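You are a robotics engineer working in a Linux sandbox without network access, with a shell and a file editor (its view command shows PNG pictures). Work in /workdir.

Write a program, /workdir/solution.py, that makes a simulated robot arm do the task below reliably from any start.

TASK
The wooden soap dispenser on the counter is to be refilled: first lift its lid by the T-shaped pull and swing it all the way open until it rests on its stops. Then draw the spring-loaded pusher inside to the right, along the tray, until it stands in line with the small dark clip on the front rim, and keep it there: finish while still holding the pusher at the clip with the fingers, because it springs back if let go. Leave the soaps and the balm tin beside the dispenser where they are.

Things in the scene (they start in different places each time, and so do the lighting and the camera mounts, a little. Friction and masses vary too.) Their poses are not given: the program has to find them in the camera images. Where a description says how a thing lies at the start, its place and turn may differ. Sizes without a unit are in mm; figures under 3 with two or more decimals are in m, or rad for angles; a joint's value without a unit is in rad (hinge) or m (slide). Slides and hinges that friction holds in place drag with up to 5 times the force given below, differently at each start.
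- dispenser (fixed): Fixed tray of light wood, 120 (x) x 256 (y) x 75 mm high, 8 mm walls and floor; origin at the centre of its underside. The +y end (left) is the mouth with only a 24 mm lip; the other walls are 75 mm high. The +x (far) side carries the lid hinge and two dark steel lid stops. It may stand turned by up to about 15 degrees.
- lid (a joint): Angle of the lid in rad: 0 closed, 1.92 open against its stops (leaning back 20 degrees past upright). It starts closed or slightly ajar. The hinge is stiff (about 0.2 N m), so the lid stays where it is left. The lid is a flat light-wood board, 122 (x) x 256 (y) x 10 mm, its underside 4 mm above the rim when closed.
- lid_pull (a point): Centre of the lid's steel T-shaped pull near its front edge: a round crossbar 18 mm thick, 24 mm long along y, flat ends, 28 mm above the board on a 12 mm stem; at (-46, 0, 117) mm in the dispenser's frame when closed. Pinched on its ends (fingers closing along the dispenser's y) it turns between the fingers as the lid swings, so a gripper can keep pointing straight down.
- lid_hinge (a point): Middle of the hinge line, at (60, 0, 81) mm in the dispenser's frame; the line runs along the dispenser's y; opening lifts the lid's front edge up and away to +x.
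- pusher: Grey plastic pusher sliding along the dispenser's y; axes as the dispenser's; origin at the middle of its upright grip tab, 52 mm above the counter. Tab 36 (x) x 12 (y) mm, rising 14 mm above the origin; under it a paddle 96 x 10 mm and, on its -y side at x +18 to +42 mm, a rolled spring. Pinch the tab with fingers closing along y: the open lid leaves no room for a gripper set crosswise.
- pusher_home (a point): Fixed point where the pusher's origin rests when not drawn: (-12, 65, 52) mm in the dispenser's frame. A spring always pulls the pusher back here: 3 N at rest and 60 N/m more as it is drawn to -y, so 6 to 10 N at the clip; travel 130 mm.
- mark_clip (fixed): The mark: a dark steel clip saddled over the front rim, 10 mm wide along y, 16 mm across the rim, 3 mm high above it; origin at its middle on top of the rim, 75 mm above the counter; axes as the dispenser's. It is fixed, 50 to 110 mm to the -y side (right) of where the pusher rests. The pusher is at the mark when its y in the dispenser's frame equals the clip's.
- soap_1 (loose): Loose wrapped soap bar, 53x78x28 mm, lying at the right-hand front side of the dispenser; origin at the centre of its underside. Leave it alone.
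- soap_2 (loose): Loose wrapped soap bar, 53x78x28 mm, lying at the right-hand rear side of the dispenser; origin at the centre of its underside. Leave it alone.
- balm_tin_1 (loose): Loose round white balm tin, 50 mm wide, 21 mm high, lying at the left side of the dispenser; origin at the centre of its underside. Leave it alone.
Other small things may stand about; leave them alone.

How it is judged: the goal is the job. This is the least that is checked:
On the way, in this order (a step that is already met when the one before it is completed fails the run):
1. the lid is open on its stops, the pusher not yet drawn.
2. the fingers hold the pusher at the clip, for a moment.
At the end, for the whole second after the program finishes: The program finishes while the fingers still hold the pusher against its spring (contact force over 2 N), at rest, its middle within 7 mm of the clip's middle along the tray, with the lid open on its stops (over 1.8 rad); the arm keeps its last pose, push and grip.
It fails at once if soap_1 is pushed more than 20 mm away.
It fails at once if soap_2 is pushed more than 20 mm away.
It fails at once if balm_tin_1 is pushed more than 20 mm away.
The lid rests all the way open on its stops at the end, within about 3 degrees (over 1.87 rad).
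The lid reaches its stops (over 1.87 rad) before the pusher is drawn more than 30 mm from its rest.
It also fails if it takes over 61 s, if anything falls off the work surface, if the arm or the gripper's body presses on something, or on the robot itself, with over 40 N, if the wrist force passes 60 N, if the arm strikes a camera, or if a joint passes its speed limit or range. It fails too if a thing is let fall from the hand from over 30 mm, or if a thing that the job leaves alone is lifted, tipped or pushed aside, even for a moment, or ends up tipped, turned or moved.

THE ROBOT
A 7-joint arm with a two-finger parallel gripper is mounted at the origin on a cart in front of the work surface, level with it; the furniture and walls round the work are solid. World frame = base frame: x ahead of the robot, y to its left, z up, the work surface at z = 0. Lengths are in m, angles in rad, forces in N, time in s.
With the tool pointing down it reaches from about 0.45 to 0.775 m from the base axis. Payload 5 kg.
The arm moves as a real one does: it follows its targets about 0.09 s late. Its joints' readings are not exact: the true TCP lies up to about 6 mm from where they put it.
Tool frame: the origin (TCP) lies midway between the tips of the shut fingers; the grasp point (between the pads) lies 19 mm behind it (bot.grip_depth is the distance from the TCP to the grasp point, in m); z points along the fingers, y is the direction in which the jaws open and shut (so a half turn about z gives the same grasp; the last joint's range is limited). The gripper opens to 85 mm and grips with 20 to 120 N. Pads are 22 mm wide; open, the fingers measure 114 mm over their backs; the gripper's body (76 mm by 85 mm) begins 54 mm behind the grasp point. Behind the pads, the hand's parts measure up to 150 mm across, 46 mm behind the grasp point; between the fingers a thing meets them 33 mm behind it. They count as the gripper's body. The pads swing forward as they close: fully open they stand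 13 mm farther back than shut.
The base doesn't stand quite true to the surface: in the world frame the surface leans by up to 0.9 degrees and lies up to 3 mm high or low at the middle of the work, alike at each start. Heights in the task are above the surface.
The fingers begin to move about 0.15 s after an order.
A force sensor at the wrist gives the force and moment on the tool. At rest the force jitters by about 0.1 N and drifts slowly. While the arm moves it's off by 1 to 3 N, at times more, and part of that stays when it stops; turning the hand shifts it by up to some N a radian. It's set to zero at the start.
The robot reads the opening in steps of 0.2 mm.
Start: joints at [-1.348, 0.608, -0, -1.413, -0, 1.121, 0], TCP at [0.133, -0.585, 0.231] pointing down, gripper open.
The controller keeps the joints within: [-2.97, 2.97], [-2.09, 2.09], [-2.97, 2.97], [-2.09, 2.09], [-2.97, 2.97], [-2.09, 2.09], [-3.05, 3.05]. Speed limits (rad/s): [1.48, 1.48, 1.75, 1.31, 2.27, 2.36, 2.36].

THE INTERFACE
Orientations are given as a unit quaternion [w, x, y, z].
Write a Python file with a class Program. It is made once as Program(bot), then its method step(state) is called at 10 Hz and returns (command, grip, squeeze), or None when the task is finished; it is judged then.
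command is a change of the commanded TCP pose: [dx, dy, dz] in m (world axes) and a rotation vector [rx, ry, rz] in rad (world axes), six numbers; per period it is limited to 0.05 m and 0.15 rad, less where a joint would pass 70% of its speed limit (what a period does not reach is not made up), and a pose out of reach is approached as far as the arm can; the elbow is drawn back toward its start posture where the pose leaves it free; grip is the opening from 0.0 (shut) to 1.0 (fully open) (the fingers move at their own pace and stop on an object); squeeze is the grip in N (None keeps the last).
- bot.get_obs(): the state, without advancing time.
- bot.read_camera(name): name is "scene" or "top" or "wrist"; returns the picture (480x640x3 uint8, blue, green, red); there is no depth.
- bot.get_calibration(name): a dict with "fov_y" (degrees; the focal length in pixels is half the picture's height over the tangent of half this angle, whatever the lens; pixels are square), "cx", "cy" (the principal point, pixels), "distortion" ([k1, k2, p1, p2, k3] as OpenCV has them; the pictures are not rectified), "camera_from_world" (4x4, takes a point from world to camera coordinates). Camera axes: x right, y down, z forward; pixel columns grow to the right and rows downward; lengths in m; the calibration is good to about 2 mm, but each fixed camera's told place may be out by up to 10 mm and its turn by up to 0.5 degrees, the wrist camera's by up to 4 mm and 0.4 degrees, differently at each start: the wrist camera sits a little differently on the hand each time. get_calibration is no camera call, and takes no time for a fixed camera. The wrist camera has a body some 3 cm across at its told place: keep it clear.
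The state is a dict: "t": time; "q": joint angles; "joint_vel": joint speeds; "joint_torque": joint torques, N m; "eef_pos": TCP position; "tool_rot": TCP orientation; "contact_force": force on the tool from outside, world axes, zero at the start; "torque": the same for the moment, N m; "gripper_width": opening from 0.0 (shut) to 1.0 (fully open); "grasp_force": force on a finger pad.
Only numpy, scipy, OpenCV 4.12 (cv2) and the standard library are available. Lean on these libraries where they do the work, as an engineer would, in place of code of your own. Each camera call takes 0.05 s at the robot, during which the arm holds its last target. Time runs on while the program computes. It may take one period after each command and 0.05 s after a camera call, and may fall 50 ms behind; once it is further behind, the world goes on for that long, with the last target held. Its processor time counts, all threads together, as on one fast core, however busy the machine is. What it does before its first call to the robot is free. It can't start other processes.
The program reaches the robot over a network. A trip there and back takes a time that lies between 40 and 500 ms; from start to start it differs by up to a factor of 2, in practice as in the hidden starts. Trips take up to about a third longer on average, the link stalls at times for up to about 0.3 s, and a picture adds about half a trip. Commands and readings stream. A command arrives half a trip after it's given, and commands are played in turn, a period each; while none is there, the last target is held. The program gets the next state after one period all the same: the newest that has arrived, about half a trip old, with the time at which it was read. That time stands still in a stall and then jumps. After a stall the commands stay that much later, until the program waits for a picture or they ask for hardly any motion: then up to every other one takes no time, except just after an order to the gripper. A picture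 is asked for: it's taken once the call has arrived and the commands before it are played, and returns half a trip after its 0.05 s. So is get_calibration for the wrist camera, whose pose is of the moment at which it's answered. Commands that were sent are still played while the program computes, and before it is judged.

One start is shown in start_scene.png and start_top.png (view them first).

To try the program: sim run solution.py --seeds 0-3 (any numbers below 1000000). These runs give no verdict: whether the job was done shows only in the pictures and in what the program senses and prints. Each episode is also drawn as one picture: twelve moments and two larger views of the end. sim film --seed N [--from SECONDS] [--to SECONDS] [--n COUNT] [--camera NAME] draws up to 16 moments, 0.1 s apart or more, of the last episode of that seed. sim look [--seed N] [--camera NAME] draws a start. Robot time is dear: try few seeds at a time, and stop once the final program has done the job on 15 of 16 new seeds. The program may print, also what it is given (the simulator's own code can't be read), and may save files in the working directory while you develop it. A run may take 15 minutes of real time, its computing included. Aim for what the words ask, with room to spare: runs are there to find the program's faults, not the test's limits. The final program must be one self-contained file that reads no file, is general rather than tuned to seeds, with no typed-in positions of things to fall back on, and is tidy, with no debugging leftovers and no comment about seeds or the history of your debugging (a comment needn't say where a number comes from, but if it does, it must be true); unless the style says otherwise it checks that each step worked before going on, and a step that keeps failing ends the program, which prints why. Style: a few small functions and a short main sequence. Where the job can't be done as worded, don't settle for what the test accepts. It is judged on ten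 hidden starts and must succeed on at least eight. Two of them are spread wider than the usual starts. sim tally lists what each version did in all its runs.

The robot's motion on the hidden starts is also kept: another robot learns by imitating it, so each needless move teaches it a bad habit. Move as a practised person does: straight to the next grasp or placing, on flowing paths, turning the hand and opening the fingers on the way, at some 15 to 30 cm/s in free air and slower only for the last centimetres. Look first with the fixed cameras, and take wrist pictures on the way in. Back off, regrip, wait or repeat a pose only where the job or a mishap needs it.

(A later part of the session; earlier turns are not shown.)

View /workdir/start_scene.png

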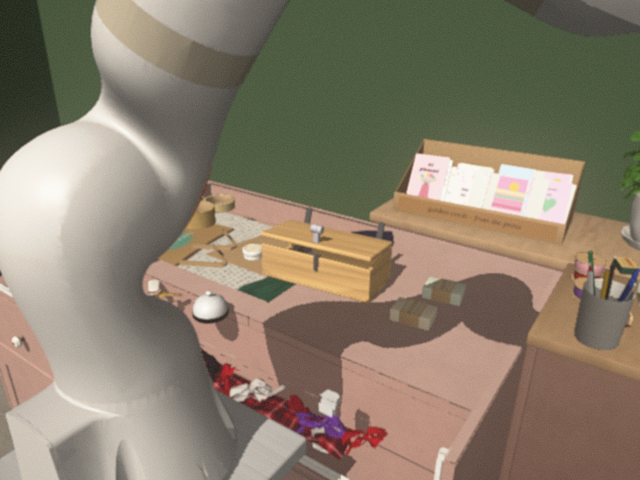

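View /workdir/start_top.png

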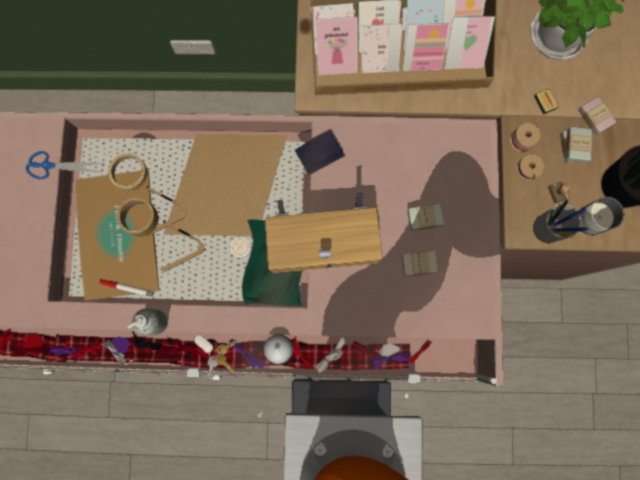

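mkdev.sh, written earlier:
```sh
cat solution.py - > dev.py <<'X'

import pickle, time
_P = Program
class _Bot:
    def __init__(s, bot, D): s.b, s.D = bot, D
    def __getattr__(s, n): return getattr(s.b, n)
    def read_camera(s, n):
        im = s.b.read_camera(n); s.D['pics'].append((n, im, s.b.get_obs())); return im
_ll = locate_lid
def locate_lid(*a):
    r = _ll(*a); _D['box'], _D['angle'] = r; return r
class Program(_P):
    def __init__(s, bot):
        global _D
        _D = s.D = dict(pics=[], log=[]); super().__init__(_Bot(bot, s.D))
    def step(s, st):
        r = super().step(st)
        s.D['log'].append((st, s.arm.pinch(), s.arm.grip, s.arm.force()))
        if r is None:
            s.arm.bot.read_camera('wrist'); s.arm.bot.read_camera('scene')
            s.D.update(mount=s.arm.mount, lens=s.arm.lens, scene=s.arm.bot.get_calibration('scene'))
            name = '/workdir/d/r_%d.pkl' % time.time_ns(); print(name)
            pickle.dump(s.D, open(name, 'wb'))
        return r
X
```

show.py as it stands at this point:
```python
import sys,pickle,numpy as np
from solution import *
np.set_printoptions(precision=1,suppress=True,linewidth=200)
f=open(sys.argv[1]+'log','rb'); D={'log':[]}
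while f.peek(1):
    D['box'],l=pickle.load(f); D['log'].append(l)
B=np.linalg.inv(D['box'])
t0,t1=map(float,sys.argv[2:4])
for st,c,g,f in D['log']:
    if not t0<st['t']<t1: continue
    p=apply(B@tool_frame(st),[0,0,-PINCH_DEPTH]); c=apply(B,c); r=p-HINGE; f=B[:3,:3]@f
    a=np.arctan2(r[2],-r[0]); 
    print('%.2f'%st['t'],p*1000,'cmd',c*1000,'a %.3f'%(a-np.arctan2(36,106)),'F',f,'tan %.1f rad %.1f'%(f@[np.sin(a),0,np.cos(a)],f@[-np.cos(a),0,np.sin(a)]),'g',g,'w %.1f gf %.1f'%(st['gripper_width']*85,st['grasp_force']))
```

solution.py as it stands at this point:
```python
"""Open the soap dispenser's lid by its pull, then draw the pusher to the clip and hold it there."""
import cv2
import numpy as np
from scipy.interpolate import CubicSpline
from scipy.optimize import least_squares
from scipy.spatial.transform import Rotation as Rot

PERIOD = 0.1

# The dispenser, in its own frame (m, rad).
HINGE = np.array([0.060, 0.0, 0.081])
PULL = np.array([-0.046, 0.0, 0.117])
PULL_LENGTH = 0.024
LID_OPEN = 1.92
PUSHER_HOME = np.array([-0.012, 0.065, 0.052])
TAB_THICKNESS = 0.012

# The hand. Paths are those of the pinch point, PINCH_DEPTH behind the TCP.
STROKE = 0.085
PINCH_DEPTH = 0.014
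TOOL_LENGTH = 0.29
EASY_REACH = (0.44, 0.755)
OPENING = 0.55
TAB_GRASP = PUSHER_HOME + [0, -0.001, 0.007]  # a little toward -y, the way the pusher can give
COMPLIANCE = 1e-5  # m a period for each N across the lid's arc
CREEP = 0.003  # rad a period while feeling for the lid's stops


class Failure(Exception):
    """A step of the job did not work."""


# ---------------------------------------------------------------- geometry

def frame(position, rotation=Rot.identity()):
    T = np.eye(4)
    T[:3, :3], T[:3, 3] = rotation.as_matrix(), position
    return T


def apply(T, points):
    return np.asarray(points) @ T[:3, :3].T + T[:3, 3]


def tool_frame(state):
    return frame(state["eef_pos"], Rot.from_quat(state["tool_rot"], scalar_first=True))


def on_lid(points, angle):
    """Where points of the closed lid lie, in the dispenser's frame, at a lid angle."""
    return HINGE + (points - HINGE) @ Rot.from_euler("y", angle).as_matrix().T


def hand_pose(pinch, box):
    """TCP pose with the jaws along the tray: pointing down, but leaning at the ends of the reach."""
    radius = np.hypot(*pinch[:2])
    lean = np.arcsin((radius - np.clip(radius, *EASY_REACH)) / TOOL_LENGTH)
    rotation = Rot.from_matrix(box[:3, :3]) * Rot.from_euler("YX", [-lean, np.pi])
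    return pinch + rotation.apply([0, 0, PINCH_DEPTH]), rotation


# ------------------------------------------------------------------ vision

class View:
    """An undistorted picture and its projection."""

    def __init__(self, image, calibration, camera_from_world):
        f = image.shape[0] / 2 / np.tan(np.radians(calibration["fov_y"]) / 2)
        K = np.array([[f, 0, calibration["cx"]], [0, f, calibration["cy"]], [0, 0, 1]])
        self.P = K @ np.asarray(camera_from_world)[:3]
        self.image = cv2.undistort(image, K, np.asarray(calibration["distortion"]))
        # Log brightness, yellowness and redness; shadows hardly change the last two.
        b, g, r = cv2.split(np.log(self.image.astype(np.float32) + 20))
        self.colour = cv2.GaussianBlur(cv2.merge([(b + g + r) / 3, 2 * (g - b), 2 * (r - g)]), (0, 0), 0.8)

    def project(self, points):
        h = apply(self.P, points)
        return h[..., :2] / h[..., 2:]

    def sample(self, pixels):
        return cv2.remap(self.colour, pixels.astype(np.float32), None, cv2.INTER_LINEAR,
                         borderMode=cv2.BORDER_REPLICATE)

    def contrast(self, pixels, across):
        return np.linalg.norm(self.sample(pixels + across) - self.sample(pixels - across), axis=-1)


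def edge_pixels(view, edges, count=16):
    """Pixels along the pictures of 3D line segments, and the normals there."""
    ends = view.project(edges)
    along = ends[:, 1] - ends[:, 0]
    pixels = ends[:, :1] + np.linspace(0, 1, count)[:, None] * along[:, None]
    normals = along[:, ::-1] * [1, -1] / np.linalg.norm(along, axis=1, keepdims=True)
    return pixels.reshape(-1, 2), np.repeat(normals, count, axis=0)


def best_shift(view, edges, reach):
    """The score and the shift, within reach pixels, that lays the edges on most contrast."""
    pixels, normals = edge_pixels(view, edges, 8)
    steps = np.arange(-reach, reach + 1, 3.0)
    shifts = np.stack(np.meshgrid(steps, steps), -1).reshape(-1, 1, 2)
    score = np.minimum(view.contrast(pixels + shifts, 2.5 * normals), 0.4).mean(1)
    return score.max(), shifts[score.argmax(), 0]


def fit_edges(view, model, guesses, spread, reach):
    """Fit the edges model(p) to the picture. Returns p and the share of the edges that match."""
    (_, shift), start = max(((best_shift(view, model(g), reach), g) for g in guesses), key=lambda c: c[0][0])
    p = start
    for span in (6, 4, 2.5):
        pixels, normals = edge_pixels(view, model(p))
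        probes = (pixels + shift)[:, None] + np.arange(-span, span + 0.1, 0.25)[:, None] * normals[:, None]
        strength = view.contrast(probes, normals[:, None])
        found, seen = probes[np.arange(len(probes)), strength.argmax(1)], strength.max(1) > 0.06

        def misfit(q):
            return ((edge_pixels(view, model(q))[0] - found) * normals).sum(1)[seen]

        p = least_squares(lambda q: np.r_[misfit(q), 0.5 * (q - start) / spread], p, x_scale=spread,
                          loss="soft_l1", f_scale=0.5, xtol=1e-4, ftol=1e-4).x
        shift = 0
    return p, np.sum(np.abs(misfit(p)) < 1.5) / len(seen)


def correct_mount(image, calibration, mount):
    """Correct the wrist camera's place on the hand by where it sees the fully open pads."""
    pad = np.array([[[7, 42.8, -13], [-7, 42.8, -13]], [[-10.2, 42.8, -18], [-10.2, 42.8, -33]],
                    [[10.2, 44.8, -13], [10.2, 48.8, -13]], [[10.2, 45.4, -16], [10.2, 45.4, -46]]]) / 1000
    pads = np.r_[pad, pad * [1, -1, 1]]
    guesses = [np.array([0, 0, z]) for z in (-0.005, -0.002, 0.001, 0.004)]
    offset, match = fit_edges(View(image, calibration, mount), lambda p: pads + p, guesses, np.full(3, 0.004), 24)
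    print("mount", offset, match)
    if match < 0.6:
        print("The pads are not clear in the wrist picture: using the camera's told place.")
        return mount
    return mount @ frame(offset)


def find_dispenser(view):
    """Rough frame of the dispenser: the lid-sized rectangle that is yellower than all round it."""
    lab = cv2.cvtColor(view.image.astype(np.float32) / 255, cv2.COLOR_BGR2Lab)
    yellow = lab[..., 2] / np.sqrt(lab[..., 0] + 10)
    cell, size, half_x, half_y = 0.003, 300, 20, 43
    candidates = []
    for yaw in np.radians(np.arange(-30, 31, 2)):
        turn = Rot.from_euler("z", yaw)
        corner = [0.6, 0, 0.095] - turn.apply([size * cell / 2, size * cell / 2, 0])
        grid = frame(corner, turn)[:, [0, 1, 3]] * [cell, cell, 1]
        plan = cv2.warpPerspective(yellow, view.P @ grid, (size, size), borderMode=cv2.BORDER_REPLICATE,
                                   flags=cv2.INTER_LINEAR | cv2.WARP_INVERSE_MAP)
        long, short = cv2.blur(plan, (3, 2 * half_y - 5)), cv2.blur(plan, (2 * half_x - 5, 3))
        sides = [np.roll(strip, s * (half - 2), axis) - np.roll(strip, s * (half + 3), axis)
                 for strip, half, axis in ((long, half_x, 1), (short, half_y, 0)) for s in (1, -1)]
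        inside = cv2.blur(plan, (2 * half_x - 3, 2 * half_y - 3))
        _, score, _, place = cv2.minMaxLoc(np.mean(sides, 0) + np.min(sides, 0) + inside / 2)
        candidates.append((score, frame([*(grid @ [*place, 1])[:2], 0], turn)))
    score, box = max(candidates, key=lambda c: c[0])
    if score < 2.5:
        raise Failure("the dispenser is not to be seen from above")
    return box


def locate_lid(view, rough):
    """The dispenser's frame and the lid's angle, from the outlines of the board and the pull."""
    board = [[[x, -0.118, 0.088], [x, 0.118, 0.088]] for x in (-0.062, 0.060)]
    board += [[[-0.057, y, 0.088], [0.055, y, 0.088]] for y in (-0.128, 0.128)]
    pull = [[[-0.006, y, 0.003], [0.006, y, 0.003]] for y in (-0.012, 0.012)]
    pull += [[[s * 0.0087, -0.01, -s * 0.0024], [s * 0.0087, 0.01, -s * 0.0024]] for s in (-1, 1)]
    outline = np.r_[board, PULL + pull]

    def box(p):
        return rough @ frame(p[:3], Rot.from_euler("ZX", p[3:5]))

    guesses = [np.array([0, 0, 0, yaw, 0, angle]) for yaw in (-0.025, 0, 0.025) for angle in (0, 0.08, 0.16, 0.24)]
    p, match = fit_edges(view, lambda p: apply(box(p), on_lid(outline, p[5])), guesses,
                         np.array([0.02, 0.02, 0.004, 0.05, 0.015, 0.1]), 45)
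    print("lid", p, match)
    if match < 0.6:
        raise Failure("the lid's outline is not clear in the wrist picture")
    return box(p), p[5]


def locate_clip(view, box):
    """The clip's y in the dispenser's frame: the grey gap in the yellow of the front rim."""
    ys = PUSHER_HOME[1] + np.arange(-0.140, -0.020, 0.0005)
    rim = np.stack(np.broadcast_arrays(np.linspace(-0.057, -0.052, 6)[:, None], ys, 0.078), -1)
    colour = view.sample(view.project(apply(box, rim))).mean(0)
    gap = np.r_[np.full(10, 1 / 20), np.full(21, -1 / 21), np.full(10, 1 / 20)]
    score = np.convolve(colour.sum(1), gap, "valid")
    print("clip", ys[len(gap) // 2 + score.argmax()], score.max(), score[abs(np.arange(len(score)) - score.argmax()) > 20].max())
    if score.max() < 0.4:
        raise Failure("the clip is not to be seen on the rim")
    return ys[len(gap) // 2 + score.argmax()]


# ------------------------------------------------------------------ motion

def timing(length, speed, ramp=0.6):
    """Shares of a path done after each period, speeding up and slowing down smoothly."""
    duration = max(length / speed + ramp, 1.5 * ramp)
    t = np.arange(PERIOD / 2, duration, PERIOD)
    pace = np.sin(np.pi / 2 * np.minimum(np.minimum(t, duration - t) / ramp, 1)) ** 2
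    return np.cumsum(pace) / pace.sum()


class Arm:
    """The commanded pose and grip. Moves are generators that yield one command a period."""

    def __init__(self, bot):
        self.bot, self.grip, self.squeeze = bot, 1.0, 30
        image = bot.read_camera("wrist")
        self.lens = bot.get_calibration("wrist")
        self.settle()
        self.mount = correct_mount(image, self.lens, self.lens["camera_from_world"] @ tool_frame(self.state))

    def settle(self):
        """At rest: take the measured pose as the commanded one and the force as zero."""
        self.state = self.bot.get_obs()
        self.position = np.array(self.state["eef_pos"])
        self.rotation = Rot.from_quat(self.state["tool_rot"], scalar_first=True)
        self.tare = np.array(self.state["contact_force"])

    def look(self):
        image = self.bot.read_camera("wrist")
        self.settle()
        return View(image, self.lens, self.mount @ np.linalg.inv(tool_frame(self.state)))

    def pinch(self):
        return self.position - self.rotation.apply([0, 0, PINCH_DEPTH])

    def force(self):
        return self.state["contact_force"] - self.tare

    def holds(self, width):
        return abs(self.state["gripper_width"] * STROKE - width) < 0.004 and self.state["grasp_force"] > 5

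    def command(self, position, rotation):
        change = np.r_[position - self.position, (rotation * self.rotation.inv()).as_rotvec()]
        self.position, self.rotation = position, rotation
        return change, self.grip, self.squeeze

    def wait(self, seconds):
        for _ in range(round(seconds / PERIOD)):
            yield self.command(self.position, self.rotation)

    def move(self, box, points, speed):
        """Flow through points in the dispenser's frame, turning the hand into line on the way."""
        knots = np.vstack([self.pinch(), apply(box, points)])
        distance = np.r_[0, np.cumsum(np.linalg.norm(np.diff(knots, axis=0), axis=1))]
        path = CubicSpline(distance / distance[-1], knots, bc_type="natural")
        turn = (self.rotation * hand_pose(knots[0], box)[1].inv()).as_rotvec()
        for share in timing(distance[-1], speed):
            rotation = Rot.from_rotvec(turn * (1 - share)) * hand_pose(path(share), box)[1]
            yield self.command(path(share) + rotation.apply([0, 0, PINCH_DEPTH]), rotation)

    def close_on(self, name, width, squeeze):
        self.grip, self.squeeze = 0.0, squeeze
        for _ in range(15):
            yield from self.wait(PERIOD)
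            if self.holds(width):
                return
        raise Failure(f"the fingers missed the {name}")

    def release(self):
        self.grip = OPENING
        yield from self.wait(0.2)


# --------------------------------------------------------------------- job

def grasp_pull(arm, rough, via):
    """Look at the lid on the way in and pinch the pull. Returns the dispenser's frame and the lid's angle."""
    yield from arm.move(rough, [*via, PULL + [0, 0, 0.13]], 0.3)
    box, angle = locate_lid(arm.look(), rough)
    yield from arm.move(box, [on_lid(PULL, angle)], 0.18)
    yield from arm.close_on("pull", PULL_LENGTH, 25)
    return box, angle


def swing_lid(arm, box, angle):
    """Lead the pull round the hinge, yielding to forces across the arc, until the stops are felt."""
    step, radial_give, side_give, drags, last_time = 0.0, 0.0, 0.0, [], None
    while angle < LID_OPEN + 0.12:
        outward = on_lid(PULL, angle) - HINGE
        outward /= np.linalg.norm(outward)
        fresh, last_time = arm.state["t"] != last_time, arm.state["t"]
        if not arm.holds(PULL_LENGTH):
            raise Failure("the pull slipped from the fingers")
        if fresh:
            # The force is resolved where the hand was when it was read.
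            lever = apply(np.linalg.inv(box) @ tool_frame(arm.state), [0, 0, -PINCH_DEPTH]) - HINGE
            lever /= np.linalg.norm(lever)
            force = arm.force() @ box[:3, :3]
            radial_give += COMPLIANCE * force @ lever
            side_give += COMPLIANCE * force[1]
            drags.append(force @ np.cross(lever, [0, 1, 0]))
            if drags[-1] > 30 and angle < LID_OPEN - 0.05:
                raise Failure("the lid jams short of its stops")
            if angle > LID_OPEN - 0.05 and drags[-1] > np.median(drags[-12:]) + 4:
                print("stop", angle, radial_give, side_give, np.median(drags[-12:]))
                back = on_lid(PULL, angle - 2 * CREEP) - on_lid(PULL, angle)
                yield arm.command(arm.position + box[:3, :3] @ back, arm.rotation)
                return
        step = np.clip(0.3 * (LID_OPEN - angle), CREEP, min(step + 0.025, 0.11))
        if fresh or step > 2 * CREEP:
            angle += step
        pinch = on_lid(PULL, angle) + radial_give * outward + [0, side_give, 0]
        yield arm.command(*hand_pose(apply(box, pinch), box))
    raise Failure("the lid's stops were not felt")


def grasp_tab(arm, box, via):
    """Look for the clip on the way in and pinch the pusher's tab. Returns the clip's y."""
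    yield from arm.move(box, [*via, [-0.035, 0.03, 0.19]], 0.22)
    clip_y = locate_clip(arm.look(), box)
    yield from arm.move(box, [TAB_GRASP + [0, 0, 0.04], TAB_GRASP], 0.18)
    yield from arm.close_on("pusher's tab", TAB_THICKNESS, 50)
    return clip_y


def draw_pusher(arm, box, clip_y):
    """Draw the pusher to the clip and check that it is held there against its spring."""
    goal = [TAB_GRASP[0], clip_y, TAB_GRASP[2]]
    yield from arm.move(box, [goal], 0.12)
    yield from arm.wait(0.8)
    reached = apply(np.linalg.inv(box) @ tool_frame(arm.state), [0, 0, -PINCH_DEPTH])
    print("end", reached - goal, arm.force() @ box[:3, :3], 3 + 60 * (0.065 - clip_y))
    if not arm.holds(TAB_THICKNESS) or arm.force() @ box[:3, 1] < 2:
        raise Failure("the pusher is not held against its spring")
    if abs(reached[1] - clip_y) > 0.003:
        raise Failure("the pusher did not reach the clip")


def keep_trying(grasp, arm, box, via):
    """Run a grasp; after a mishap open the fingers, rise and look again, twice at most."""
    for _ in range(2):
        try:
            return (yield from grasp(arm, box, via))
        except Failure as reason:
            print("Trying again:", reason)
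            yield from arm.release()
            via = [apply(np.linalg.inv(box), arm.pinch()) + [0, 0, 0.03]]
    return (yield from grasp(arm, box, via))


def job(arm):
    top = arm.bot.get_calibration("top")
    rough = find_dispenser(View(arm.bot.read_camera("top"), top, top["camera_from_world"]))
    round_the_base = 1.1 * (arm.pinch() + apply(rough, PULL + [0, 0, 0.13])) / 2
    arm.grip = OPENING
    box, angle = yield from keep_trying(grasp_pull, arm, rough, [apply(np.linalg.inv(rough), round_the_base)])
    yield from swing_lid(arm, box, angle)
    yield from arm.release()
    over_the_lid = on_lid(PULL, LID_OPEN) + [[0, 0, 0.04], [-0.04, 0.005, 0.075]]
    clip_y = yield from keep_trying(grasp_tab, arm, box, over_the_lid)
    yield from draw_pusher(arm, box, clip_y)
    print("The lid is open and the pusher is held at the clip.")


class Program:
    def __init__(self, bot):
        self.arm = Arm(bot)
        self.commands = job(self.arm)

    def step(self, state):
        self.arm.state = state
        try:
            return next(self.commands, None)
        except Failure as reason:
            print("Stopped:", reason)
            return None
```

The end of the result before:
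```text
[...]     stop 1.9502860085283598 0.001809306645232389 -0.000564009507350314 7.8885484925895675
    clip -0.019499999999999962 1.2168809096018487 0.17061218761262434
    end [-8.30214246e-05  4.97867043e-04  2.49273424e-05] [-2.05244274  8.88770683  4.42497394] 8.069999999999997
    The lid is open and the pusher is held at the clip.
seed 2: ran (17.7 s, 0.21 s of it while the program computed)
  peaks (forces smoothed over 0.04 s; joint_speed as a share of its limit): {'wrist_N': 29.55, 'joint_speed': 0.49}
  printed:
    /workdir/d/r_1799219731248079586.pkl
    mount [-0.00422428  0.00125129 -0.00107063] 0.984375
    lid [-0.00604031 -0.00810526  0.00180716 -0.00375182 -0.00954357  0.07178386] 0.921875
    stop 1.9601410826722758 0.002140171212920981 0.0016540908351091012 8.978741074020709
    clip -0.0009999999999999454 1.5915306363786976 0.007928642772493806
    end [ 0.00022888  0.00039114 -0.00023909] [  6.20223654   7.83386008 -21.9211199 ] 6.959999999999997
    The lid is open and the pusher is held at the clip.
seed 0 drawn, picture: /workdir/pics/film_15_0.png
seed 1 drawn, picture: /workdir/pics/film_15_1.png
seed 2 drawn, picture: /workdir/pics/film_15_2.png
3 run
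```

```bash
cd /workdir; python3 show.py d/r_1799219731248079586.pkl 5 17
```

View /workdir/pics/film_15_2.png

```text
5.09 [-42.4   1.3 150.5] cmd [-43.1   0.1 126.3] a 0.269 F [ 0.4 -0.1 -1.2] tan -0.8 rad -1.0 g 0.55 w 46.7 gf 0.0
5.19 [-42.8   0.7 138. ] cmd [-43.1   0.  124.6] a 0.179 F [ 0.2  0.2 -0.8] tan -0.6 rad -0.6 g 0.55 w 46.7 gf 0.0
5.29 [-43.    0.3 129.9] cmd [-43.1   0.  124.5] a 0.116 F [-0.4  0.8 -0.8] tan -0.9 rad 0.0 g 0.55 w 46.7 gf 0.0
5.39 [-43.2   0.1 125.8] cmd [-43.1   0.  124.5] a 0.083 F [-0.5  0.4 -0.4] tan -0.5 rad 0.3 g 0.0 w 46.7 gf 0.0
5.49 [-43.2   0.  124.6] cmd [-43.1   0.  124.5] a 0.073 F [-0.2  0.4  0.2] tan 0.1 rad 0.3 g 0.0 w 46.7 gf 0.0
5.59 [-43.1   0.  124.5] cmd [-43.1   0.  124.5] a 0.072 F [-0.4  0.3  0.1] tan -0.0 rad 0.4 g 0.0 w 46.7 gf 0.0
5.70 [-43.1   0.1 124.5] cmd [-43.1   0.  124.5] a 0.072 F [-0.1  0.2  0.5] tan 0.4 rad 0.3 g 0.0 w 37.3 gf 0.0
5.79 [-43.1   0.1 124.5] cmd [-42.1   0.2 127.1] a 0.072 F [-6.9 22.3  6.1] tan 2.9 rad 8.7 g 0.0 w 23.7 gf 13.1
5.89 [-43.1   0.5 124.6] cmd [-39.7   0.3 132.2] a 0.073 F [-2.5  6.3  2.6] tan 1.5 rad 3.3 g 0.0 w 23.3 gf 32.5
5.99 [-42.7   0.5 125.6] cmd [-35.6   0.3 139.5] a 0.082 F [ 0.2  5.7 -9.3] tan -8.4 rad -3.9 g 0.0 w 23.3 gf 31.0
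6.09 [-41.2   0.5 129.1] cmd [-29.2   0.4 148.7] a 0.116 F [  0.4   5.2 -12.1] tan -10.7 rad -5.6 g 0.0 w 23.3 gf 30.6
6.19 [-38.2   0.4 135. ] cmd [-21.2   0.4 158. ] a 0.175 F [ -1.6   4.  -10.9] tan -10.4 rad -3.8 g 0.0 w 23.3 gf 30.6
6.29 [-33.4   0.4 142.9] cmd [-12.2   0.5 166.5] a 0.258 F [-4.9  3.5 -9.1] tan -10.3 rad -0.9 g 0.0 w 23.3 gf 30.8
6.40 [-26.    0.4 152.8] cmd [ -2.4   0.5 173.9] a 0.369 F [-8.9  2.5 -6.4] tan -10.6 rad 2.7 g 0.0 w 23.3 gf 30.9
6.49 [-18.4   0.4 161. ] cmd [  8.1   0.5 180.3] a 0.468 F [-10.5   2.3  -3.3] tan -9.8 rad 5.0 g 0.0 w 23.3 gf 31.2
6.59 [ -9.2   0.5 169.1] cmd [ 19.3   0.5 185.4] a 0.577 F [-12.3   1.7  -1. ] tan -10.3 rad 6.8 g 0.0 w 23.3 gf 31.6
6.69 [  0.8   0.5 176.1] cmd [ 31.    0.5 189.3] a 0.687 F [-13.1   1.4   1.3] tan -10.5 rad 8.1 g 0.0 w 23.3 gf 31.9
6.79 [ 11.6   0.6 182. ] cmd [ 43.    0.6 192. ] a 0.797 F [-13.1   1.7   4.8] tan -9.8 rad 10.0 g 0.0 w 23.3 gf 32.4
6.89 [ 23.1   0.6 186.8] cmd [ 55.3   0.6 193.3] a 0.908 F [-12.9   0.8   8.3] tan -9.4 rad 12.1 g 0.0 w 23.3 gf 32.8
6.99 [ 35.    0.7 190.3] cmd [ 67.6   0.6 193.2] a 1.018 F [-12.2   0.4   9.6] tan -9.8 rad 12.1 g 0.0 w 23.3 gf 33.2
7.09 [ 47.2   0.8 192.4] cmd [ 79.9   0.6 191.8] a 1.129 F [-11.    1.5   9. ] tan -9.9 rad 10.2 g 0.0 w 23.3 gf 33.2
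7.19 [ 59.6   0.8 193.3] cmd [ 92.    0.6 189.1] a 1.240 F [-9.5  2.2 10.1] tan -9.5 rad 10.2 g 0.0 w 23.3 gf 33.4
7.29 [ 72.1   0.9 192.8] cmd [103.7   0.6 185. ] a 1.351 F [-8.8  2.1 11.7] tan -10.0 rad 10.7 g 0.0 w 23.3 gf 33.7
7.39 [ 84.4   1.  190.9] cmd [112.3   0.7 181.1] a 1.462 F [-7.7  3.4 12. ] tan -10.1 rad 10.0 g 0.0 w 23.3 gf 34.0
7.49 [ 96.4   1.1 187.8] cmd [118.1   0.7 177.9] a 1.572 F [-5.6  4.4 13.2] tan -9.6 rad 10.7 g 0.0 w 23.3 gf 34.3
7.59 [106.8   1.2 183.9] cmd [122.1   0.8 175.6] a 1.671 F [-4.   5.3 13.3] tan -9.2 rad 10.4 g 0.0 w 23.3 gf 34.5
7.69 [114.4   1.4 180.3] cmd [124.8   0.8 173.8] a 1.744 F [-3.8  6.4 12.4] tan -9.3 rad 9.1 g 0.0 w 23.3 gf 34.6
7.79 [119.5   1.4 177.5] cmd [126.7   0.9 172.6] a 1.796 F [-3.9  7.3 11.7] tan -9.4 rad 8.0 g 0.0 w 23.3 gf 34.7
7.89 [123.1   1.5 175.3] cmd [128.    1.  171.7] a 1.833 F [-3.4  6.1 11.3] tan -9.1 rad 7.5 g 0.0 w 23.3 gf 34.7
7.99 [125.5   1.5 173.7] cmd [129.    1.  171.1] a 1.858 F [-3.8  6.4 11. ] tan -9.5 rad 6.8 g 0.0 w 23.3 gf 34.6
8.10 [127.3   1.6 172.5] cmd [129.6   1.1 170.6] a 1.877 F [-3.4  5.9 11.2] tan -9.4 rad 7.0 g 0.0 w 23.3 gf 34.5
8.19 [128.3   1.6 171.8] cmd [130.1   1.1 170.3] a 1.888 F [-3.6  5.7  9.8] tan -8.8 rad 5.7 g 0.0 w 23.3 gf 34.5
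8.29 [129.1   1.6 171.2] cmd [130.4   1.2 170.1] a 1.897 F [-4.3  5.5  9.5] tan -9.2 rad 4.9 g 0.0 w 23.3 gf 34.5
8.39 [129.7   1.6 170.8] cmd [130.7   1.2 170. ] a 1.903 F [-4.2  4.9  9. ] tan -8.8 rad 4.6 g 0.0 w 23.3 gf 34.4
8.48 [130.    1.7 170.6] cmd [131.    1.3 169.8] a 1.907 F [-4.2  4.3  8.8] tan -8.7 rad 4.4 g 0.0 w 23.3 gf 34.4
8.59 [130.4   1.7 170.3] cmd [131.3   1.3 169.6] a 1.911 F [-4.5  3.8  8.1] tan -8.6 rad 3.6 g 0.0 w 23.3 gf 34.3
8.69 [130.6   1.7 170.1] cmd [131.6   1.4 169.4] a 1.914 F [-5.   3.3  8.1] tan -9.0 rad 3.2 g 0.0 w 23.3 gf 34.3
8.79 [130.9   1.7 169.9] cmd [131.9   1.4 169.2] a 1.917 F [-4.9  3.2  8.2] tan -8.9 rad 3.4 g 0.0 w 23.3 gf 34.3
8.88 [131.2   1.7 169.7] cmd [132.2   1.4 169. ] a 1.919 F [-4.9  3.   7.8] tan -8.7 rad 3.0 g 0.0 w 23.3 gf 34.3
8.99 [131.5   1.7 169.5] cmd [132.5   1.5 168.8] a 1.922 F [-5.3  3.   7.8] tan -9.0 rad 2.8 g 0.0 w 23.3 gf 34.3
9.08 [131.7   1.7 169.3] cmd [132.7   1.5 168.6] a 1.925 F [-5.1  3.   7.4] tan -8.7 rad 2.5 g 0.0 w 23.3 gf 34.2
9.19 [132.    1.8 169.1] cmd [133.    1.5 168.4] a 1.928 F [-5.2  2.5  7.4] tan -8.7 rad 2.5 g 0.0 w 23.3 gf 34.2
9.29 [132.3   1.8 168.9] cmd [133.3   1.5 168.2] a 1.931 F [-5.3  2.2  7.1] tan -8.6 rad 2.1 g 0.0 w 23.3 gf 34.2
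9.39 [132.5   1.8 168.7] cmd [133.6   1.6 168. ] a 1.934 F [-5.3  2.2  7.3] tan -8.7 rad 2.3 g 0.0 w 23.3 gf 34.2
9.49 [132.8   1.8 168.5] cmd [133.8   1.6 167.8] a 1.937 F [-5.7  1.9  7.2] tan -8.9 rad 1.9 g 0.0 w 23.3 gf 34.2
9.59 [133.1   1.8 168.3] cmd [134.1   1.6 167.6] a 1.940 F [-5.9  1.6  7.2] tan -9.1 rad 1.7 g 0.0 w 23.3 gf 34.2
9.62 [133.1   1.8 168.2] cmd [134.4   1.6 167.4] a 1.941 F [-5.8  1.8  7.1] tan -9.1 rad 1.7 g 0.0 w 23.3 gf 34.2
9.79 [133.5   1.8 168. ] cmd [134.6   1.6 167.2] a 1.945 F [-5.8  1.7  7.5] tan -9.2 rad 2.0 g 0.0 w 23.3 gf 34.2
9.88 [133.6   1.8 167.9] cmd [134.9   1.6 167. ] a 1.946 F [-5.9  1.9  7.1] tan -9.1 rad 1.6 g 0.0 w 23.3 gf 34.2
9.99 [133.8   1.8 167.7] cmd [134.4   1.6 167.4] a 1.949 F [-9.1  1.1 12.4] tan -15.0 rad 3.6 g 0.0 w 23.3 gf 34.8
10.09 [133.9   1.9 167.6] cmd [134.4   1.6 167.4] a 1.950 F [-13.4  -0.1  19. ] tan -22.5 rad 5.7 g 0.55 w 23.3 gf 35.7
10.19 [134.    1.9 167.5] cmd [134.4   1.6 167.4] a 1.951 F [-17.8  -1.1  25.3] tan -29.9 rad 7.7 g 0.55 w 23.3 gf 36.6
10.29 [133.9   1.9 167.6] cmd [134.4   1.6 167.8] a 1.950 F [-12.4  -0.3  15.4] tan -19.4 rad 3.7 g 0.55 w 23.3 gf 35.5
10.39 [133.9   1.9 167.7] cmd [134.5   1.4 171.2] a 1.949 F [-10.1   0.6  12.8] tan -16.0 rad 3.1 g 0.55 w 23.3 gf 35.0
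10.49 [134.4   1.7 167.5] cmd [134.7   0.9 179.6] a 1.954 F [-0.4 -0.3 -0.3] tan -0.1 rad -0.5 g 0.55 w 32.9 gf 0.0
10.59 [134.4   1.7 167.7] cmd [133.9   0.2 193.6] a 1.953 F [-0.2  0.  -0.1] tan -0.1 rad -0.1 g 0.55 w 46.3 gf 0.0
10.69 [134.5   1.5 169.5] cmd [128.7   0.1 211.2] a 1.943 F [ 0.6  0.9 -0.2] tan 0.6 rad 0.2 g 0.55 w 46.7 gf 0.0
10.79 [134.6   1.1 175.4] cmd [115.1   1.5 228.4] a 1.912 F [ 0.   0.1 -0.8] tan 0.5 rad -0.6 g 0.55 w 46.7 gf 0.0
10.89 [134.2   0.5 186.5] cmd [ 96.1   4.1 240.9] a 1.857 F [0.7 0.1 0.3] tan 0.4 rad 0.6 g 0.55 w 46.7 gf 0.0
10.99 [131.2   0.2 202.2] cmd [ 75.8   7.3 246.5] a 1.775 F [ 1.9  0.1 -0.2] tan 1.7 rad 0.8 g 0.55 w 46.7 gf 0.0
11.09 [121.9   0.8 219.5] cmd [ 55.7  10.9 245.6] a 1.664 F [0.5 0.1 0.9] tan 0.1 rad 1.0 g 0.55 w 46.7 gf 0.0
11.19 [105.9   2.9 234.3] cmd [ 35.7  14.8 239.2] a 1.534 F [ 0.1 -0.3  1.8] tan -0.4 rad 1.8 g 0.55 w 46.7 gf 0.0
11.29 [ 86.5   5.9 243.5] cmd [ 15.9  18.9 228.6] a 1.405 F [-0.5  0.3  1.3] tan -0.7 rad 1.2 g 0.55 w 46.7 gf 0.0
11.40 [ 64.6   9.6 245.9] cmd [ -2.8  22.9 215.8] a 1.272 F [ 0.1 -0.3  2. ] tan 0.0 rad 2.0 g 0.55 w 46.7 gf 0.0
11.49 [ 46.3  13.1 242.4] cmd [-17.9  26.2 204. ] a 1.159 F [-0.3 -0.1  0.3] tan -0.3 rad 0.3 g 0.55 w 46.7 gf 0.0
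11.60 [ 24.7  17.4 233.1] cmd [-28.2  28.5 195.6] a 1.015 F [-0.6 -0.1  0.8] tan -0.4 rad 0.9 g 0.55 w 46.7 gf 0.0
11.69 [  7.1  21.1 222.3] cmd [-33.5  29.7 191.3] a 0.885 F [-0.7  0.2 -0.3] tan -0.7 rad -0.0 g 0.55 w 46.7 gf 0.0
11.79 [ -9.8  24.7 210.1] cmd [-35.  30. 190.] a 0.748 F [-0.9  0.4  0.5] tan -0.5 rad 0.9 g 0.55 w 46.7 gf 0.0
11.90 [-23.5  27.6 199.4] cmd [-35.  30. 190.] a 0.629 F [-1.4  0.3 -0.1] tan -1.2 rad 0.7 g 0.55 w 46.7 gf 0.0
11.99 [-30.5  29.  193.7] cmd [-34.9  30.2 189.7] a 0.567 F [0. 0. 0.] tan 0.0 rad 0.0 g 0.55 w 46.7 gf 0.0
12.35 [-35.  30. 190.] cmd [-34.1  31.4 187.4] a 0.527 F [ 0.2 -0.2  0. ] tan 0.1 rad -0.1 g 0.55 w 46.7 gf 0.0
12.45 [-34.9  30.1 189.8] cmd [-32.   34.5 181.6] a 0.526 F [-0.2 -0.4  0.3] tan 0.1 rad 0.4 g 0.55 w 46.7 gf 0.0
12.55 [-34.3  30.9 188.3] cmd [-28.5  39.6 171.5] a 0.522 F [-0.3 -1.1  0.7] tan 0.2 rad 0.7 g 0.55 w 46.7 gf 0.0
12.65 [-32.8  33.2 183.9] cmd [-24.   46.2 157.9] a 0.510 F [-0.6 -1.1  1.4] tan 0.5 rad 1.5 g 0.55 w 46.7 gf 0.0
12.75 [-29.8  37.5 175.8] cmd [-19.4  53.1 142. ] a 0.485 F [-0.1 -0.3  1.4] tan 0.9 rad 1.1 g 0.55 w 46.7 gf 0.0
12.85 [-25.8  43.5 163.8] cmd [-15.6  58.7 125.4] a 0.440 F [-0.4  0.7  1.6] tan 0.8 rad 1.4 g 0.55 w 46.7 gf 0.0
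12.95 [-21.3  50.2 148.9] cmd [-12.9  62.7 108.5] a 0.369 F [ 0.6 -0.4  0.6] tan 0.8 rad -0.0 g 0.55 w 46.7 gf 0.0
13.05 [-17.2  56.2 132.8] cmd [-11.6  64.5  91.6] a 0.264 F [ 0.2  0.9 -1. ] tan -0.7 rad -0.7 g 0.55 w 46.7 gf 0.0
13.15 [-14.2  60.7 117.1] cmd [-11.5  64.7  77.1] a 0.126 F [0.9 0.2 0.9] tan 1.2 rad -0.4 g 0.55 w 46.7 gf 0.0
13.25 [-12.3  63.6 100.4] cmd [-11.8  64.4  66.7] a -0.066 F [-0.1  1.3  0.6] tan 0.6 rad 0.3 g 0.55 w 46.7 gf 0.0
13.35 [-11.6  64.6  84.7] cmd [-11.9  64.1  61. ] a -0.276 F [ 0.2  0.1 -1.5] tan -1.4 rad -0.3 g 0.55 w 46.7 gf 0.0
13.46 [-11.7  64.5  71.4] cmd [-12.   64.   59.1] a -0.461 F [ 0.  -0.4 -0.6] tan -0.5 rad 0.1 g 0.55 w 46.7 gf 0.0
13.55 [-11.9  64.2  64.2] cmd [-12.  64.  59.] a -0.557 F [-0.3  0.  -0.9] tan -0.8 rad 0.5 g 0.55 w 46.7 gf 0.0
13.64 [-12.   64.   60.4] cmd [-12.  64.  59.] a -0.606 F [ 0.4  0.  -0.2] tan -0.3 rad -0.3 g 0.0 w 46.7 gf 0.0
13.75 [-12.   64.   59.1] cmd [-12.  64.  59.] a -0.623 F [-0.1  0.  -0.1] tan -0.0 rad 0.1 g 0.0 w 46.7 gf 0.0
13.85 [-12.  64.  59.] cmd [-12.  64.  59.] a -0.624 F [-0.  -0.4  0. ] tan 0.0 rad 0.0 g 0.0 w 46.7 gf 0.0
13.95 [-12.  64.  59.] cmd [-12.  64.  59.] a -0.624 F [ 0.1 -0.1 -0.4] tan -0.4 rad 0.0 g 0.0 w 37.3 gf 0.0
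14.05 [-12.  64.  59.] cmd [-12.  64.  59.] a -0.624 F [0.5 0.1 0. ] tan -0.1 rad -0.5 g 0.0 w 22.2 gf 0.0
14.15 [-12.   64.3  59.1] cmd [-12.   63.8  59. ] a -0.622 F [-2.2  2.9  7.5] tan 7.9 rad -0.1 g 0.0 w 11.0 gf 54.9
14.25 [-12.   64.3  59.1] cmd [-12.  62.  59.] a -0.622 F [-1.6  2.7  6. ] tan 6.2 rad -0.2 g 0.0 w 11.0 gf 54.5
14.35 [-12.   64.3  59.1] cmd [-12.   57.6  59. ] a -0.622 F [-1.9  3.4  5.5] tan 5.8 rad 0.2 g 0.0 w 11.0 gf 54.4
14.44 [-11.9  63.5  59.1] cmd [-12.  50.  59.] a -0.622 F [-1.2  3.7  4.9] tan 5.1 rad -0.3 g 0.0 w 11.0 gf 54.2
14.55 [-12.   60.5  59.1] cmd [-12.   39.8  59. ] a -0.623 F [-2.   4.2  2.2] tan 2.7 rad 1.2 g 0.0 w 11.0 gf 54.0
14.65 [-12.   54.8  59.1] cmd [-12.  28.  59.] a -0.623 F [-0.9  4.8  0.6] tan 0.8 rad 0.7 g 0.0 w 11.0 gf 53.6
14.75 [-11.9  46.2  59. ] cmd [-12.  17.  59.] a -0.624 F [ 0.4  5.2 -3.1] tan -3.1 rad 0.6 g 0.0 w 11.0 gf 53.1
14.85 [-11.9  35.4  59. ] cmd [-12.    8.2  59. ] a -0.625 F [ 1.2  6.2 -8.5] tan -8.5 rad 1.3 g 0.0 w 11.0 gf 52.4
14.94 [-11.9  24.9  58.9] cmd [-12.    2.5  59. ] a -0.626 F [  2.3   5.5 -12.7] tan -12.9 rad 1.5 g 0.0 w 11.0 gf 51.8
15.05 [-11.8  13.9  58.8] cmd [-12.   -0.3  59. ] a -0.627 F [  4.    7.  -17.1] tan -17.5 rad 1.3 g 0.0 w 11.0 gf 51.1
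15.15 [-11.8   6.4  58.8] cmd [-12.  -1.  59.] a -0.627 F [  4.8   7.2 -20.1] tan -20.7 rad 1.3 g 0.0 w 11.0 gf 50.6
15.25 [-11.8   1.9  58.8] cmd [-12.  -1.  59.] a -0.628 F [  5.4   7.4 -22.6] tan -23.2 rad 1.5 g 0.0 w 11.0 gf 50.4
15.36 [-11.7  -0.2  58.8] cmd [-12.  -1.  59.] a -0.628 F [  6.3   7.7 -22.1] tan -23.0 rad 0.6 g 0.0 w 11.0 gf 50.3
15.45 [-11.7  -0.6  58.8] cmd [-12.  -1.  59.] a -0.628 F [  6.9   7.6 -22.1] tan -23.1 rad -0.0 g 0.0 w 11.0 gf 50.2
15.55 [-11.8  -0.6  58.8] cmd [-12.  -1.  59.] a -0.628 F [  6.5   7.8 -21.9] tan -22.8 rad 0.3 g 0.0 w 11.0 gf 50.2
15.66 [-11.8  -0.6  58.8] cmd [-12.  -1.  59.] a -0.628 F [  6.2   7.7 -22. ] tan -22.8 rad 0.5 g 0.0 w 11.0 gf 50.2
15.75 [-11.8  -0.6  58.8] cmd [-12.  -1.  59.] a -0.628 F [  6.1   7.8 -22. ] tan -22.8 rad 0.7 g 0.0 w 11.0 gf 50.2
15.85 [-11.8  -0.6  58.8] cmd [-12.  -1.  59.] a -0.628 F [  6.1   7.7 -21.8] tan -22.6 rad 0.6 g 0.0 w 11.0 gf 50.2
15.95 [-11.8  -0.6  58.8] cmd [-12.  -1.  59.] a -0.628 F [  6.2   7.7 -21.9] tan -22.8 rad 0.5 g 0.0 w 11.0 gf 50.2
16.05 [-11.8  -0.6  58.8] cmd [-12.  -1.  59.] a -0.628 F [  6.2   7.8 -21.9] tan -22.8 rad 0.6 g 0.0 w 11.0 gf 50.2
```

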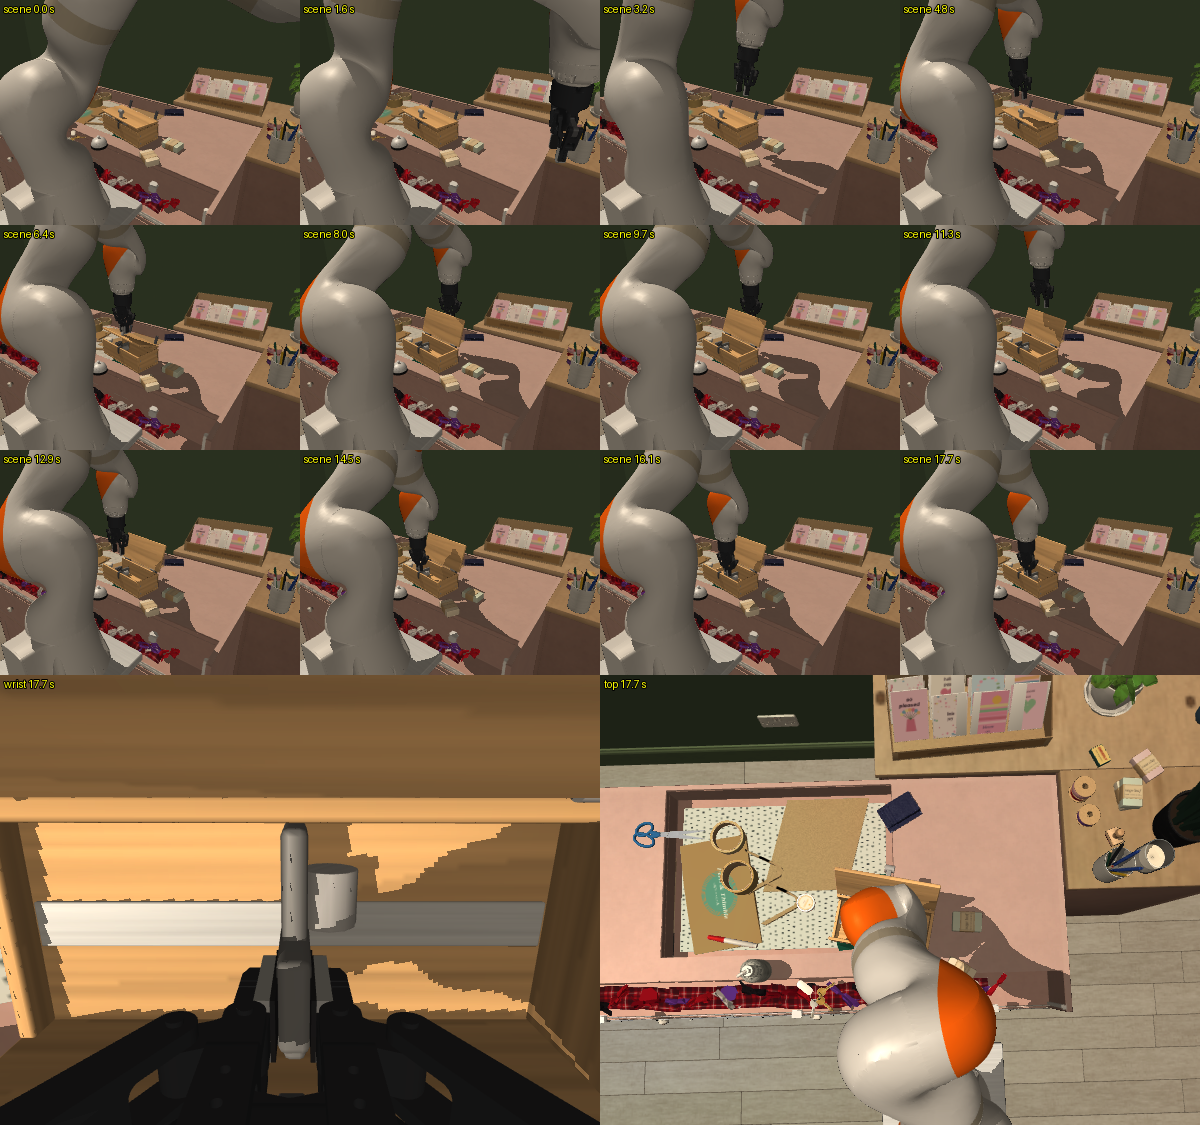

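```bash
cd /workdir; python3 - <<'E'
s=open('solution.py').read()
def rep(a,b):
    global s
    assert s.count(a)==1,a
    s=s.replace(a,b)
def between(a,b,new):
    global s
    s=s[:s.index(a)]+new+s[s.index(b):]
between('    def box(p):','def locate_clip','''    def box(p):
        return rough @ frame(p[:3], Rot.from_euler("z", p[3]))

    def edges(p):
        # p[4] is a roll that takes up the camera's tilt error; the hand's paths stay level.
        pull_at = on_lid(PULL, p[5])
        return apply(box(p) @ frame(pull_at, Rot.from_euler("x", p[4])), on_lid(outline, p[5]) - pull_at)

    guesses = [np.array([0, 0, 0, yaw, 0, angle]) for yaw in (-0.025, 0, 0.025) for angle in (0, 0.08, 0.16, 0.24)]
    p, match = fit_edges(view, edges, guesses, np.array([0.02, 0.02, 0.004, 0.05, 0.015, 0.1]), 51)
    print("lid", p, match)
    if match < 0.6:
        raise Failure("the lid's outline is not clear in the wrist picture")
    return box(p), p[5]


''')
between('class Arm:','    def pinch(self)','''class Arm:
    """The commanded pose and grip. Moves are generators that yield one command a period."""

    def __init__(self, bot):
        self.bot, self.grip, self.squeeze = bot, 1.0, None
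        image, calibration = bot.read_camera("wrist"), bot.get_calibration("wrist")
        self.state = bot.get_obs()
        self.rest_at(tool_frame(self.state))
        self.told_mount = calibration["camera_from_world"] @ tool_frame(self.state)
        self.mount = correct_mount(image, calibration, self.told_mount)

    def rest_at(self, tool):
        """Take a pose the hand rests at as the commanded one, and the force there as zero."""
        self.position, self.rotation = tool[:3, 3], Rot.from_matrix(tool[:3, :3])
        self.tare = np.array(self.state["contact_force"])

    def look(self):
        image, calibration = self.bot.read_camera("wrist"), self.bot.get_calibration("wrist")
        self.state = self.bot.get_obs()
        tool = np.linalg.inv(calibration["camera_from_world"]) @ self.told_mount
        self.rest_at(tool)
        return View(image, calibration, self.mount @ np.linalg.inv(tool))

    def update(self, state):
        self.fresh, self.state = state["t"] > self.state["t"], state

''')
between('    def force(self)','    def holds','''    def measured_pinch(self, box):
        return into(box, apply(tool_frame(self.state), [0, 0, -PINCH_DEPTH]))

    def force(self, box):
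        return (self.state["contact_force"] - self.tare) @ box[:3, :3]

''')
rep('def tool_frame','def into(T, points):\n    return apply(np.linalg.inv(T), points)\n\n\ndef unit(vector):\n    return vector / np.linalg.norm(vector)\n\n\ndef tool_frame')
between('def swing_lid','def grasp_tab','''def swing_lid(arm, box, angle):
    """Lead the pull round the hinge, yielding to forces across the arc, until the stops are felt."""
    step, radial_give, side_give, drags, stopped = 0.0, 0.0, 0.0, [], False
    while not stopped:
        if not arm.holds(PULL_LENGTH):
            raise Failure("the pull slipped from the fingers")
        if angle > LID_OPEN + 0.12:
            raise Failure("the lid's stops were not felt")
        if arm.fresh:
            outward, force = unit(arm.measured_pinch(box) - HINGE), arm.force(box)
            radial_give += LID_COMPLIANCE * force @ outward
            side_give += LID_COMPLIANCE * force[1]
            drags.append(force @ np.cross(outward, [0, 1, 0]))
            stopped = drags[-1] > 28 or (angle > LID_OPEN and drags[-1] > np.median(drags[-12:]) + 4)
        step = np.clip(0.3 * (LID_OPEN + 0.005 - angle), CREEP, min(step + 0.025, 0.11))
        if stopped:
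            angle -= 3 * CREEP  # take back the commands that were on their way
        elif arm.fresh or step > 2 * CREEP:
            angle += step
        pull = on_lid(PULL, angle)
        yield arm.command(*hand_pose(apply(box, pull + radial_give * unit(pull - HINGE) + [0, side_give, 0]), box))
    print("stop", angle, radial_give, side_give, np.median(drags[-12:]))
    if angle < LID_OPEN - 0.04:
        raise Failure("the lid jams short of its stops")


''')
between('def draw_pusher','def keep_trying','''def draw_pusher(arm, box, clip_y):
    """Draw the pusher to the clip, yielding across the tray, and check that it is held there."""
    travel = np.array([0, clip_y - TAB_GRASP[1], 0])
    give = np.zeros(3)
    for share in np.r_[timing(np.linalg.norm(travel), 0.12), np.ones(8)]:
        if arm.fresh and share < 1:
            give += PUSHER_COMPLIANCE * arm.force(box) * [1, 0, 1]
        yield arm.command(*hand_pose(apply(box, TAB_GRASP + share * travel + give), box))
    print("end", arm.measured_pinch(box) - TAB_GRASP - travel, arm.force(box), 3 + 60 * (0.065 - clip_y))
    if not arm.holds(TAB_THICKNESS) or arm.force(box)[1] < 2:
        raise Failure("the pusher is not held against its spring")
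    if abs(arm.measured_pinch(box)[1] - clip_y) > 0.003:
        raise Failure("the pusher did not reach the clip")


''')
rep("TAB_THICKNESS, 50","TAB_THICKNESS, 35")
rep("COMPLIANCE = 1e-5  # m a period for each N across the lid's arc","LID_COMPLIANCE, PUSHER_COMPLIANCE = 1e-5, 5e-6  # m a period for each N across the path")
rep("apply(np.linalg.inv(box), arm.pinch())","into(box, arm.pinch())")
rep("apply(np.linalg.inv(rough), round_the_base)","into(rough, round_the_base)")
rep("self.arm.state = state","self.arm.update(state)")
open('solution.py','w').write(s)
s=open('mkdev.sh').read()
s=s.replace("s.arm.force()","st['contact_force']-s.arm.tare").replace("lens=s.arm.lens","lens=s.arm.bot.get_calibration('wrist')")
open('mkdev.sh','w').write(s)
E
sed -i 's/f=B\[:3,:3\]@f/f=B[:3,:3]@f/' show.py
sh mkdev.sh; python3 - <<'E'
s=open('/workdir/dev.py').read()
s=s.replace("    clip_y = yield from keep_trying(grasp_tab, arm, box, over_the_lid)","    yield from arm.move(box,[over_the_lid[0],[0.06,0,0.27]],0.2); arm.look()\n    clip_y = yield from keep_trying(grasp_tab, arm, box, [])")
open('/workdir/dev2.py','w').write(s)
E
mkdir -p old; mv d/r_* old; sim run dev2.py --seeds 7,22,26,28
```

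```text
seed 7: ran (19.09 s, 0.25 s of it while the program computed)
  peaks (forces smoothed over 0.04 s; joint_speed as a share of its limit): {'wrist_N': 16.93, 'joint_speed': 0.53}
  printed:
    /workdir/d/r_1799219842109524748.pkl
    mount [-0.0013438  -0.00027643 -0.0026218 ] 0.984375
    lid [ 0.00143504 -0.00170475  0.00232103  0.00029375 -0.00637111  0.04067348] 0.921875
    stop 1.9431210537175494 0.0014889121877980373 0.0002834275619972179 5.855164614588121
    clip 0.007500000000000062 1.701031064987183 0.27071879818325995
    end [-1.30319375e-04  6.11870002e-04  9.21424030e-05] [-1.29552905  6.80465985 -0.21825243] 6.449999999999997
    The lid is open and the pusher is held at the clip.
seed 22: ran (19.12 s, 0.24 s of it while the program computed)
  peaks (forces smoothed over 0.04 s; joint_speed as a share of its limit): {'wrist_N': 39.34, 'joint_speed': 0.52}
  printed:
    /workdir/d/r_1799219842951108216.pkl
    mount [-0.00278578  0.00131708 -0.00036776] 0.984375
    lid [ 0.00374987  0.00291693  0.00250204  0.00733345 -0.00620231  0.07862852] 1.0
    stop 1.9501931895978952 0.001560032489649296 -0.0011082289685569752 5.413609465471364
    clip 0.013500000000000068 1.3406843015125824 0.07677771591004952
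    end [-0.00016407  0.00045637  0.00018993] [-2.45440494  6.19056582  4.08474097] 6.089999999999996
    The lid is open and the pusher is held at the clip.
seed 26: ran (19.49 s, 0.22 s of it while the program computed)
  peaks (forces smoothed over 0.04 s; joint_speed as a share of its limit): {'wrist_N': 32.11, 'joint_speed': 0.49}
  printed:
    /workdir/d/r_1799219842169701728.pkl
    mount [-4.25112194e-03 -7.86611557e-05 -2.62382675e-03] 0.9765625
    lid [ 1.20334182e-02 -1.04085833e-02  1.43626657e-03 -7.89358934e-03
     -8.79644517e-05  5.64331995e-02] 1.0
    stop 1.9615662268680873 0.0030139748793738077 0.0014713381634847993 11.83314412539903
    clip -0.011999999999999955 1.5095088629495534 0.008115203039987568
    end [0.00040462 0.00052451 0.00027502] [3.65700344 8.02178524 1.57687711] 7.619999999999997
    The lid is open and the pusher is held at the clip.
seed 28: ran (18.62 s, 0.27 s of it while the program computed)
  peaks (forces smoothed over 0.04 s; joint_speed as a share of its limit): {'wrist_N': 19.83, 'joint_speed': 0.58}
  printed:
    /workdir/d/r_1799219842383753659.pkl
    mount [ 0.00049567 -0.00099515  0.00010208] 0.984375
    lid [ 0.00914893 -0.01229165  0.00270894 -0.02816826 -0.00668936  0.02544045] 0.9375
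    stop 1.939690758427122 0.0009884396113962728 0.0002589992905720134 6.555612135816334
    clip -0.025999999999999968 1.549503335498629 0.28637651034763933
    end [-5.00968946e-05  6.15643625e-04  2.87473228e-05] [-1.72728254  9.51340568 -1.78026619] 8.459999999999997
    The lid is open and the pusher is held at the clip.
seed 7 drawn, picture: /workdir/pics/film_19_7.png
seed 22 drawn, picture: /workdir/pics/film_19_22.png
seed 26 drawn, picture: /workdir/pics/film_19_26.png
seed 28 drawn, picture: /workdir/pics/film_19_28.png
4 run
```

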